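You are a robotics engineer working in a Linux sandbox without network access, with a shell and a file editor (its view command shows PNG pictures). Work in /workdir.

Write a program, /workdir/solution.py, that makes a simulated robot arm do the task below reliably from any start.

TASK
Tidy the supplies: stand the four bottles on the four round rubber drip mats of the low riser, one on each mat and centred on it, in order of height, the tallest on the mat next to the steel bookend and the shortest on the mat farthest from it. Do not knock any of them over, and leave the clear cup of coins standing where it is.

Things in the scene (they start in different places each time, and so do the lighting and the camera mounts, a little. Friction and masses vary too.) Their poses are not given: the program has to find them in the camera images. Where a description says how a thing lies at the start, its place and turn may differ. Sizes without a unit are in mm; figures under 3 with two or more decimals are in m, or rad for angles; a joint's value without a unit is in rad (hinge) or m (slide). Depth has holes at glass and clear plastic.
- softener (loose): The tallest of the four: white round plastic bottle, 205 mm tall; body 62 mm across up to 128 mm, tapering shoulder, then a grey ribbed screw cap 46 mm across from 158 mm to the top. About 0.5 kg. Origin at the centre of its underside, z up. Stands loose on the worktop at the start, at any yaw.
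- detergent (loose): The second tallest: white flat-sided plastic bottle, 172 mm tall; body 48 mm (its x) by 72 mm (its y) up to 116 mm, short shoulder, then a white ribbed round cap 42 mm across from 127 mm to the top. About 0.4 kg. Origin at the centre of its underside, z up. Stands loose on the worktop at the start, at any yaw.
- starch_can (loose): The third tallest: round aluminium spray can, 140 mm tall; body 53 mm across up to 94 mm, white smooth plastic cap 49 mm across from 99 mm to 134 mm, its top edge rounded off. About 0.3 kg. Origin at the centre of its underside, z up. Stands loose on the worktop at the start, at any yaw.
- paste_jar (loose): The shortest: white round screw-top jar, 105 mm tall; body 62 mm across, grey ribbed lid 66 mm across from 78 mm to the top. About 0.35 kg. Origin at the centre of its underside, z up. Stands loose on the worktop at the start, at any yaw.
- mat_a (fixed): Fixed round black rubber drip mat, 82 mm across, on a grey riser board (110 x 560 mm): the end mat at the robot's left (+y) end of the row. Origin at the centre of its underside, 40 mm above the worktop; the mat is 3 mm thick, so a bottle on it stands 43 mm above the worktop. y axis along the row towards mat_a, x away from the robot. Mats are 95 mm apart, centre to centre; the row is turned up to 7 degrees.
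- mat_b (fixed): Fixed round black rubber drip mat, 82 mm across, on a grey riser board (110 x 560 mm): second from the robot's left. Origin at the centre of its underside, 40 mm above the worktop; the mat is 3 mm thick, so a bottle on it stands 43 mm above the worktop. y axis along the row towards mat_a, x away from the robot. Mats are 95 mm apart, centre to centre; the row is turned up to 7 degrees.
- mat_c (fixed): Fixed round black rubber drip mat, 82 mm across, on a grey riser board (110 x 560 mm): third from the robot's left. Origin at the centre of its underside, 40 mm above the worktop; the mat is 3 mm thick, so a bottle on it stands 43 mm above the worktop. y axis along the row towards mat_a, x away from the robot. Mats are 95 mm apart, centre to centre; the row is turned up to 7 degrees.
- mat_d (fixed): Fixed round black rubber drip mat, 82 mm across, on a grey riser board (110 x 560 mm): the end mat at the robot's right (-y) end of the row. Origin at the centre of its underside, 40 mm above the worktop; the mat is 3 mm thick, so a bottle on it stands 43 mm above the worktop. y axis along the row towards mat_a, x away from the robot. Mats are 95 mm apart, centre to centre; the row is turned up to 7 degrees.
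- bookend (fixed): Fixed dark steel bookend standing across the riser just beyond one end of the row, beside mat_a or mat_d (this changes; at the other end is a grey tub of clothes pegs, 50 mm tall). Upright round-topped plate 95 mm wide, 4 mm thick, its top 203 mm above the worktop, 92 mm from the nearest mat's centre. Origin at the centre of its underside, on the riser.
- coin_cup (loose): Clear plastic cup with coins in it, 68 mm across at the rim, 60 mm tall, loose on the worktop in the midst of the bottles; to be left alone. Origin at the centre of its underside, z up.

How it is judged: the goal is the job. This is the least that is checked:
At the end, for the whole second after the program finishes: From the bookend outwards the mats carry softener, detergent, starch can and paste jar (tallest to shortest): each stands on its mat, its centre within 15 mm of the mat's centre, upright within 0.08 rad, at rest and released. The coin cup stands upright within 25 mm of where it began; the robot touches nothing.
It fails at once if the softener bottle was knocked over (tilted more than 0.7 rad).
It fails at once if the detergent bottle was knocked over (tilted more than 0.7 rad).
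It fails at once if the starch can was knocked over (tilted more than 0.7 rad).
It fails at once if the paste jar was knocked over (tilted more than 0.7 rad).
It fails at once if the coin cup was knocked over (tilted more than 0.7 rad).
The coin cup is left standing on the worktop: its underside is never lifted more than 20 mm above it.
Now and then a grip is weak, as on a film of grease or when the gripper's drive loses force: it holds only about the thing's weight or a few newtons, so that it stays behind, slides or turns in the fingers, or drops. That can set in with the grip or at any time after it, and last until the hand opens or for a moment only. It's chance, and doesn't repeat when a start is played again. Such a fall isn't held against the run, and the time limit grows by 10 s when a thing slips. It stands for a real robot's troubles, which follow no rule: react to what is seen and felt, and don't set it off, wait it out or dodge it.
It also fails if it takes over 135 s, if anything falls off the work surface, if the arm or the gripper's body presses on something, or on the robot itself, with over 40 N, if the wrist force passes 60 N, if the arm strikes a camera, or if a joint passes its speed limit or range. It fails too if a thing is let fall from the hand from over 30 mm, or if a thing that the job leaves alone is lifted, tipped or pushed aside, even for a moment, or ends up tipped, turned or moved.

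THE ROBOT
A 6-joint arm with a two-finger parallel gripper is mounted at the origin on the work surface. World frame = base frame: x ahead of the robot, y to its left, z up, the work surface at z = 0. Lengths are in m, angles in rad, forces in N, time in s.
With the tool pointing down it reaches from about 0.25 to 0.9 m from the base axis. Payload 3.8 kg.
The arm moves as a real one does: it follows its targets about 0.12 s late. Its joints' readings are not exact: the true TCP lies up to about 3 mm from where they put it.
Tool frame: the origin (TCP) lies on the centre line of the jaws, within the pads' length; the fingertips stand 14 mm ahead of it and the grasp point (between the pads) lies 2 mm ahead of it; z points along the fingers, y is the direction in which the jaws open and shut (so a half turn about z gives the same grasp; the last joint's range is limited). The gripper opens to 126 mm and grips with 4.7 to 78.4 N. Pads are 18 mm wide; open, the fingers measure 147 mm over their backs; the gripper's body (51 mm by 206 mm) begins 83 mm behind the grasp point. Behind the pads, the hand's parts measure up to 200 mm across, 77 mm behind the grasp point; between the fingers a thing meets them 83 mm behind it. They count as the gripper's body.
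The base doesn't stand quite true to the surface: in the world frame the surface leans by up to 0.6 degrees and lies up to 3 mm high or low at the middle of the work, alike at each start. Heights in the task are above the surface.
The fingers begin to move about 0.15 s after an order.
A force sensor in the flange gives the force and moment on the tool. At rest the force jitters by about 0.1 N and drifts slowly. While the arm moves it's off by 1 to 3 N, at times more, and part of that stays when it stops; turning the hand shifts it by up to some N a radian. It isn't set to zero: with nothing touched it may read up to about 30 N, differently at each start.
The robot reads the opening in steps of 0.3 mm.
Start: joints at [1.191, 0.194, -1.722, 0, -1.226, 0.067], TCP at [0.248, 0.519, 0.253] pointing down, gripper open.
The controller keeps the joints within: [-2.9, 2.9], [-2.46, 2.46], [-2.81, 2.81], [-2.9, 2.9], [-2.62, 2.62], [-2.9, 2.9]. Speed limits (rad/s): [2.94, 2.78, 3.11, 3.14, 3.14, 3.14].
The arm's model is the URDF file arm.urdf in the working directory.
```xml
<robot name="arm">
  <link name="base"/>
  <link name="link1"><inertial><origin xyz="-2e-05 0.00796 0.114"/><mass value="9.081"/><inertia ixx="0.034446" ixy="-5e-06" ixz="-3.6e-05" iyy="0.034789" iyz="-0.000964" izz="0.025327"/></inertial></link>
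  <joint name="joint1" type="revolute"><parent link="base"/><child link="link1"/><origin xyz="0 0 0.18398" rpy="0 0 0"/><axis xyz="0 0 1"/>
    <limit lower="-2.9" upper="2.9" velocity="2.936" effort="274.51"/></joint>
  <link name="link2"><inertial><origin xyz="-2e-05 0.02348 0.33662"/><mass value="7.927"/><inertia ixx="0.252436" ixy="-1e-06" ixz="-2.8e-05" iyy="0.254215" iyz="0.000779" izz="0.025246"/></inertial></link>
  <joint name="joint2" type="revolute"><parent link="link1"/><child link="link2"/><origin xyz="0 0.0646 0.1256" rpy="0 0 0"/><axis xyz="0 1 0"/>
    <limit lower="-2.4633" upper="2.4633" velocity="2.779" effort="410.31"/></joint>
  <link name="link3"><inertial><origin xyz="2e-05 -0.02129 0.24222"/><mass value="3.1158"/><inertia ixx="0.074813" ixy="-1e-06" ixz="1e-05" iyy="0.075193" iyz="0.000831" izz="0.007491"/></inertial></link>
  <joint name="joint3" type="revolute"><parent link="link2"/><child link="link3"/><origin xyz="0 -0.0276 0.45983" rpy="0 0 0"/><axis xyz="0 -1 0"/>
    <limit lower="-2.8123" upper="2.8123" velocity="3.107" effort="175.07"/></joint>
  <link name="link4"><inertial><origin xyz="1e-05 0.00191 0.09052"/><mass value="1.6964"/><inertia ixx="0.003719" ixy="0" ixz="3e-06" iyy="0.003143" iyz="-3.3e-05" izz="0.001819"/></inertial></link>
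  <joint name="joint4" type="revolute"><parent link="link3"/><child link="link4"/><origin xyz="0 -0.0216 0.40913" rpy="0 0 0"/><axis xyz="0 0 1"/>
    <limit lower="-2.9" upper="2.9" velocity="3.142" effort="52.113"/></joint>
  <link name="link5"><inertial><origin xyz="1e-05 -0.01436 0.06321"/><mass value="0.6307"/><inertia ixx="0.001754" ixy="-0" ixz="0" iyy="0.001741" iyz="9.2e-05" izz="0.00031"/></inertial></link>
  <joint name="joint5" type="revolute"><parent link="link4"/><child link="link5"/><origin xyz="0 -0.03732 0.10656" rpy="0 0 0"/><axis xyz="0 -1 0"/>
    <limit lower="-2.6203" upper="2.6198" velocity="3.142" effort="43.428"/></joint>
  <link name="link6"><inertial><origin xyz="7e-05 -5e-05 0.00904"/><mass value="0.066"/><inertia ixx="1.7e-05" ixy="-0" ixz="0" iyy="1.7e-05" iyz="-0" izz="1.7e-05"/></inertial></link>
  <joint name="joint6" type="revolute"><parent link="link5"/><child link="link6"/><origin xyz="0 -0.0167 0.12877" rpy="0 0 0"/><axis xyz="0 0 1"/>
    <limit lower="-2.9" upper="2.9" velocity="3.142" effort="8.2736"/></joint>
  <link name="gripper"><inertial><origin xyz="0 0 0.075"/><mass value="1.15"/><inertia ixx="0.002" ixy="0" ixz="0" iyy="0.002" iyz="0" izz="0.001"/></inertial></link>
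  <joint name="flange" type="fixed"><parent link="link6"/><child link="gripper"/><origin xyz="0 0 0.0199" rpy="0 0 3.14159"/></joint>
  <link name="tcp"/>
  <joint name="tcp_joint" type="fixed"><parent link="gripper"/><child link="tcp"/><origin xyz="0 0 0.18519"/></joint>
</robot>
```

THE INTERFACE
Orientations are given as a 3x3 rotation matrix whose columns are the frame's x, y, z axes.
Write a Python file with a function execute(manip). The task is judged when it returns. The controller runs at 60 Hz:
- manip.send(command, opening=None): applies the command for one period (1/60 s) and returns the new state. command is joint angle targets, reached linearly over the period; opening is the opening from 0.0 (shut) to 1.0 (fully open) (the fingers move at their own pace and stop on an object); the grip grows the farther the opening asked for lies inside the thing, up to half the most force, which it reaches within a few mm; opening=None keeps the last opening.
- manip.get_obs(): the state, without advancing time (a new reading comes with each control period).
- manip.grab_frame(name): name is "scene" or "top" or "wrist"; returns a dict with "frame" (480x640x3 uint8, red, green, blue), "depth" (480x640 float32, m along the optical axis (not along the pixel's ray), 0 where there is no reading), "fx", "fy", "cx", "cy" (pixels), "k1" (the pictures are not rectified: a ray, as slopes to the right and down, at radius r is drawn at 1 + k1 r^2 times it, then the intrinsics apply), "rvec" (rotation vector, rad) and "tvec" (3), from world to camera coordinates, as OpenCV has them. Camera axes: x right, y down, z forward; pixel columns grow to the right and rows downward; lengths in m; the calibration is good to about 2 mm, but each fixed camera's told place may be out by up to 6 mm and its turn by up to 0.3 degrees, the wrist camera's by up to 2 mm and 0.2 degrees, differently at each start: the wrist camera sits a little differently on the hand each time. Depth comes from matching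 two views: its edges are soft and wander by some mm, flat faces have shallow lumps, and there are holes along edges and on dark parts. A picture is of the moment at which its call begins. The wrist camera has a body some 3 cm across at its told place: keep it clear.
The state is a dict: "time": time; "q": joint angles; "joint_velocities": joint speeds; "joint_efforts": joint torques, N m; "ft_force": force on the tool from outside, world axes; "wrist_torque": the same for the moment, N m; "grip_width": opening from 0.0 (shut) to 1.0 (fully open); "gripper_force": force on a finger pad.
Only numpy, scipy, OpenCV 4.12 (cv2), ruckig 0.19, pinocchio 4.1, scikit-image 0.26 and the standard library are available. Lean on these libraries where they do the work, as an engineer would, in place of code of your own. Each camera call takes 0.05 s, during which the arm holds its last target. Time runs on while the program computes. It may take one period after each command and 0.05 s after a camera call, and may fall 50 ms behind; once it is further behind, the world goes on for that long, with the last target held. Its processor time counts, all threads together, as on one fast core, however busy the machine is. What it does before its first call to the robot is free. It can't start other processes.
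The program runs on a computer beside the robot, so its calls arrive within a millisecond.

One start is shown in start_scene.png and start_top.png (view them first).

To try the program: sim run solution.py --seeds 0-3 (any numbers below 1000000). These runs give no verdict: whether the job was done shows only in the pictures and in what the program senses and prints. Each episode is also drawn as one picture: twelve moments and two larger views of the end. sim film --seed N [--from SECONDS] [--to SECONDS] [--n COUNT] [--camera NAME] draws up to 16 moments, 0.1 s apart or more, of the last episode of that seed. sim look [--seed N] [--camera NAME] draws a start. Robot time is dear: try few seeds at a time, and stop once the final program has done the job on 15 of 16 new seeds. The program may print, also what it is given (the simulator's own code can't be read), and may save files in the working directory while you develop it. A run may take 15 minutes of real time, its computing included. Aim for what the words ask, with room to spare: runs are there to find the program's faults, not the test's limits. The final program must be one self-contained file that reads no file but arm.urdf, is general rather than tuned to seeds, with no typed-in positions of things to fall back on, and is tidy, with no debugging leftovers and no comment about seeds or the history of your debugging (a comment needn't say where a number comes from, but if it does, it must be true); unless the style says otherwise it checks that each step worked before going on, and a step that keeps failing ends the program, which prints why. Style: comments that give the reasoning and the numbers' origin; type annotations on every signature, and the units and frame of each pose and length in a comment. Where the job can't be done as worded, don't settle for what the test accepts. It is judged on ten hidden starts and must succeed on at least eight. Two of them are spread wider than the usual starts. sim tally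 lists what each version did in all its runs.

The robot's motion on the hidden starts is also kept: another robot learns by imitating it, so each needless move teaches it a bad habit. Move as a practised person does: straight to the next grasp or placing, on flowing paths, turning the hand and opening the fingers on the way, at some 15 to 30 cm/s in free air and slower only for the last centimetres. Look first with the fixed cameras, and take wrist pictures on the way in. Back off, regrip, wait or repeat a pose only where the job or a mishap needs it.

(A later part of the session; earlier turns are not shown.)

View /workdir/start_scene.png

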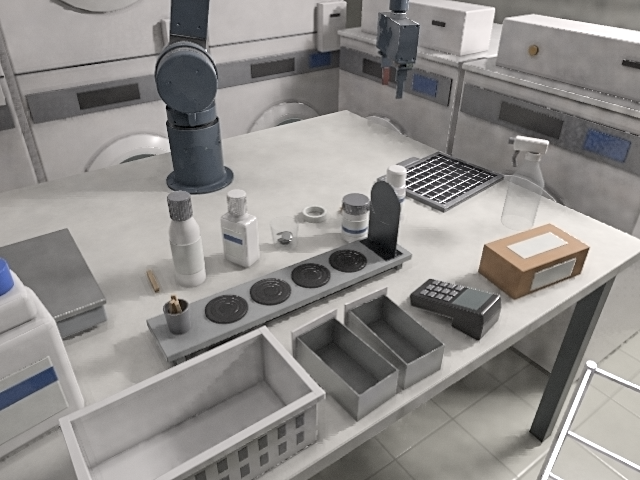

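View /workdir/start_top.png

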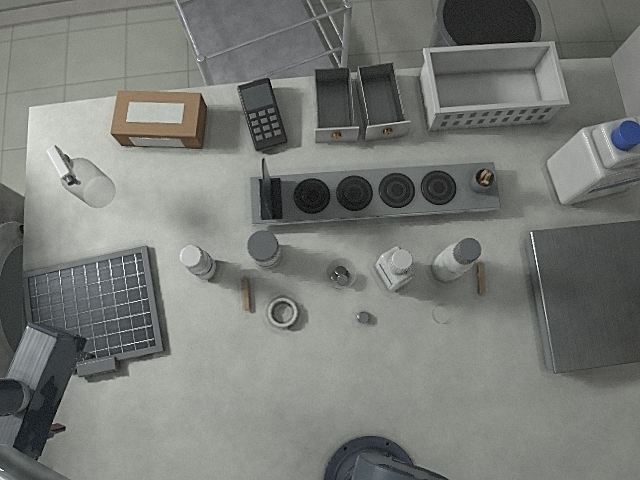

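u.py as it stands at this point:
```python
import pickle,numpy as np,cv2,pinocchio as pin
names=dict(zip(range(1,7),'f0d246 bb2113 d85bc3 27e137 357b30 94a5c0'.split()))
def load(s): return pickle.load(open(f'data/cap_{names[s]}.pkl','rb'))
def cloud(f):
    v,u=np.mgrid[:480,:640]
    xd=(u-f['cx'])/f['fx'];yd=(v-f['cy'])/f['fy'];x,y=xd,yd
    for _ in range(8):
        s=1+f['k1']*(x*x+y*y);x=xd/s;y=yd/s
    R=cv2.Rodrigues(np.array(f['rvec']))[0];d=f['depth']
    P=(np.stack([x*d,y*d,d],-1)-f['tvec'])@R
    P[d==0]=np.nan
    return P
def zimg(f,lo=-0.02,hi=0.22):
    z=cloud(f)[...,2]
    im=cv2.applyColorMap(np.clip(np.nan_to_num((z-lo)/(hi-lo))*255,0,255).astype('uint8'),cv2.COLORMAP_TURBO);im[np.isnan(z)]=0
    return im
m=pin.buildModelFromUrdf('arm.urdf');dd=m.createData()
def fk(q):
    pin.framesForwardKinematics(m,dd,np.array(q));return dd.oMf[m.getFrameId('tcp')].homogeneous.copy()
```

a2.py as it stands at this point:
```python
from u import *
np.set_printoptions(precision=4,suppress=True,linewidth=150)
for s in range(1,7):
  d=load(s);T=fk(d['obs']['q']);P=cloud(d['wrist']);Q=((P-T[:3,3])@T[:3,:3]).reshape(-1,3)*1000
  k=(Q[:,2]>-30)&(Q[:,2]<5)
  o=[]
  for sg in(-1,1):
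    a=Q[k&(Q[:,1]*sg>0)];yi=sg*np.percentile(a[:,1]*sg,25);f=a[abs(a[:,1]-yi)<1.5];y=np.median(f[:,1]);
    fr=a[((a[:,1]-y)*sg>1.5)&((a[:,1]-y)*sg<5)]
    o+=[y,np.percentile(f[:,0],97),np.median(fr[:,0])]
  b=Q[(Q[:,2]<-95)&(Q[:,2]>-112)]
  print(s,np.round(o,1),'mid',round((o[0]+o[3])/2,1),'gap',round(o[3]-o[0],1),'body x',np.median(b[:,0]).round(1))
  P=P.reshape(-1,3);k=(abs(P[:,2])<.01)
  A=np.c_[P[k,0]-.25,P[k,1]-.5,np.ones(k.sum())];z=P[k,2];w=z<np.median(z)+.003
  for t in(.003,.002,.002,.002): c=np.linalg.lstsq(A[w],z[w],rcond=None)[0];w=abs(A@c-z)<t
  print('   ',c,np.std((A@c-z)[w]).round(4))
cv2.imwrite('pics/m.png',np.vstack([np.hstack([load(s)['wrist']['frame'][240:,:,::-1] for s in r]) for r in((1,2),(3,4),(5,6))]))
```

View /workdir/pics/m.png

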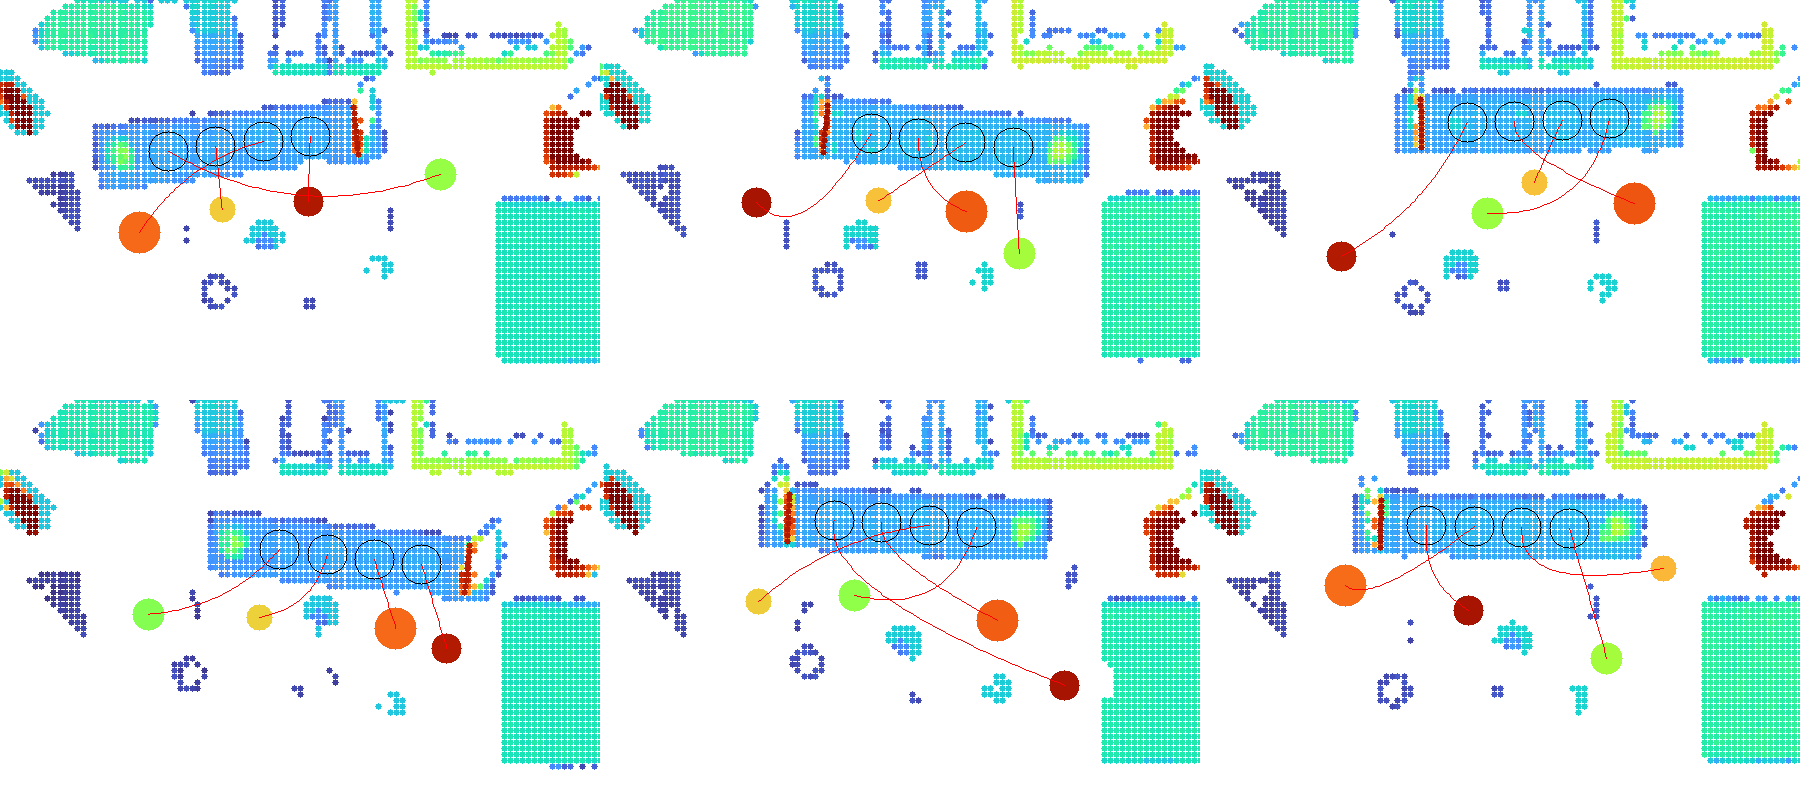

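```bash
cd /workdir; cat > wrap.txt <<'E'

_execute = execute
class _Log:
    def __init__(s, m): s.m=m; s.rows=[]; s.pics=[]
    def get_obs(s): return s.m.get_obs()
    def send(s,q,o=None):
        r=s.m.send(q,o); s.rows.append((np.array(q),o,r)); return r
    def grab_frame(s,n):
        t=s.m.get_obs(); f=s.m.grab_frame(n); s.pics.append((n,t,f)); return f
def execute(manip):
    import pickle,hashlib
    l=_Log(manip)
    try: _execute(l)
    finally:
        h=hashlib.md5(np.asarray(l.pics[0][2]['tvec']).tobytes()).hexdigest()[:6]
        print('log',h); pickle.dump((l.rows,l.pics),open(f'data/log_{h}.pkl','wb'))
E
cat solution.py wrap.txt > dev.py; time sim run dev.py --seeds 1-2
```

```text
seed 1: ran (23.06 s, 0.49 s of it while the program computed)
  peaks (forces smoothed over 0.04 s; joint_speed as a share of its limit): {'wrist_N': 26.96, 'joint_speed': 0.35}
  printed:
    detergent 0.0
       detergent moved by [10.1 -4.9  0.5]
     seen ['detergent']
     grip 0.039310082435003176 39.14645500496786
     contact [0.0003 0.0007 0.0015]
    softener 5.4917
       softener moved by [  7.7 -10.4   2.7]
       detergent moved by [-2.5  0.   1.4]
       row [ 5.5 -8.9  1.3] -0.0001
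     seen ['detergent', 'softener']
     grip 0.04324109067850349 39.17621623724699
     contact [0.0001 0.0001 0.0017]
    paste jar 9.675
       paste jar moved by [  8.1 -13.7   3.3]
     seen ['paste jar']
     grip 0.06322371591629677 39.235057421028614
     contact [ 0.0004  0.0001 -0.0014]
    starch can 16.3083
       starch can moved by [ 7.7 -8.   2.1]
       paste jar moved by [ 0.1  1.2 -1.3]
     seen ['paste jar', 'starch can']
     grip 0.052085859226379205 39.256010154531396
     contact [0.0001 0.0007 0.0004]
       starch can moved by [-1.3 -0.6 -1.2]
       paste jar moved by [-0.9  0.6 -0.3]
    softener [0. 0. 0.]
    detergent [-7.9  9.   0.1]
    starch can [-1.3 -0.6 -1.2]
    paste jar [-0.8  1.8 -1.6]
    log f0d246
seed 2: ran (23.25 s, 0.43 s of it while the program computed)
  peaks (forces smoothed over 0.04 s; joint_speed as a share of its limit): {'wrist_N': 25.05, 'joint_speed': 0.36}
  printed:
    softener 0.0
       softener moved by [ 2.   0.9 -2.3]
     seen ['softener']
     grip 0.043896258719086874 33.893245997896884
     contact [ 0.0001 -0.0003 -0.    ]
    starch can 5.7333
       starch can moved by [ 0.7 -2.1 -2.3]
     seen ['starch can']
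     grip 0.052085859226379205 39.31144641072363
     contact [ 0.0004  0.0004 -0.0019]
    paste jar 11.1833
       paste jar moved by [-3.1 -5.8 -1.5]
     seen ['paste jar']
     grip 0.06322371591629677 39.221289347915445
     contact [ 0.0001 -0.0001 -0.0013]
    detergent 16.25
       detergent moved by [ 0.1 -2.4 -1.2]
       starch can moved by [-0.1  0.  -2.6]
       row [-3.9 -1.4 -2.7] -0.0077
     seen ['starch can', 'detergent']
     grip 0.039310082435003176 39.22705113887787
     contact [ 0.0001 -0.      0.0002]
       softener moved by [ 2.   0.8 -4.2]
       detergent moved by [-0.4 -0.5 -1.3]
    softener [ 4.8  2.2 -1.5]
    detergent [-0.4 -0.5 -1.3]
    starch can [4.1 1.3 0.1]
    paste jar [5.  1.3 2.7]
    log bb2113
seed 1 drawn, picture: /workdir/pics/film_8_1.png
seed 2 drawn, picture: /workdir/pics/film_8_2.png
2 run

real	0m44.299s
user	0m0.034s
sys	0m0.009s
```

View /workdir/pics/film_8_1.png

```bash
cd /workdir; cat >> u.py <<'E'
def log(h): return pickle.load(open(f'data/log_{h}.pkl','rb'))
def plot(series,t,W=1800,H=150,fn='pics/p.png',marks=()):
    out=[]
    for name,ys in series:
        im=np.full((H,W,3),255,'uint8');ys=np.array(ys).reshape(len(t),-1);lo,hi=ys.min(),ys.max()+1e-9
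        X=lambda x:((np.array(x)-t[0])/(t[-1]-t[0])*(W-1)).astype(int)
        for s in np.arange(np.ceil(t[0]),t[-1]): cv2.line(im,(int(X(s)),0),(int(X(s)),H),(220,220,220));cv2.putText(im,str(int(s)),(int(X(s)),H-3),0,.4,(0,0,0))
        for s in marks: cv2.line(im,(int(X(s)),0),(int(X(s)),12),(255,0,255),2)
        for y,c in zip(ys.T,[(0,0,255),(0,150,0),(255,0,0),(0,0,0)]): cv2.polylines(im,[np.c_[X(t),(H-5-(y-lo)/(hi-lo)*(H-10))].astype(np.int32)],False,c)
        cv2.putText(im,f'{name} {lo:.3f}..{hi:.3f}',(3,14),0,.5,(0,0,0));im[-1]=0;out.append(im)
    cv2.imwrite(fn,np.vstack(out))
def show(h,a=0,b=1e9):
    rows,pics=log(h);rows=[r for r in rows if a<r[2]['time']<b];t=np.array([r[2]['time'] for r in rows])
    pc=np.array([fk(r[0])[:3,3] for r in rows]);pa=np.array([fk(r[2]['q'])[:3,3] for r in rows])
    sp=lambda p:np.r_[0,np.linalg.norm(np.diff(p,axis=0),axis=1)/np.diff(t)]
    g=lambda k:np.array([r[2][k] for r in rows])
    plot([('z',np.c_[pc[:,2],pa[:,2]]),('speed',np.c_[sp(pc),sp(pa)]),('F',g('ft_force')-g('ft_force')[0]),('M',g('wrist_torque')-g('wrist_torque')[0]),('w',np.c_[[r[1] for r in rows],g('grip_width')]*.126),('gf',g('gripper_force'))],t,marks=[p[1]['time'] for p in pics])
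def sheet(h,a=0,b=1e9,cols=5,sc=.6):
    ims=[]
    for n,o,f in log(h)[1]:
        if a<o['time']+1e-6<b:
            im=cv2.resize(f['frame'][...,::-1],None,fx=sc,fy=sc);cv2.putText(im,f"{o['time']:.2f}",(3,20),0,.7,(0,0,255),2);ims.append(im)
    while len(ims)%cols: ims.append(ims[0]*0)
    cv2.imwrite('pics/m.png',np.vstack([np.hstack(ims[i:i+cols]) for i in range(0,len(ims),cols)]))
E
python3 -c "
from u import *
show('f0d246',0,10.5);sheet('f0d246',0,17)"
```

View /workdir/pics/p.png

View /workdir/pics/m.png

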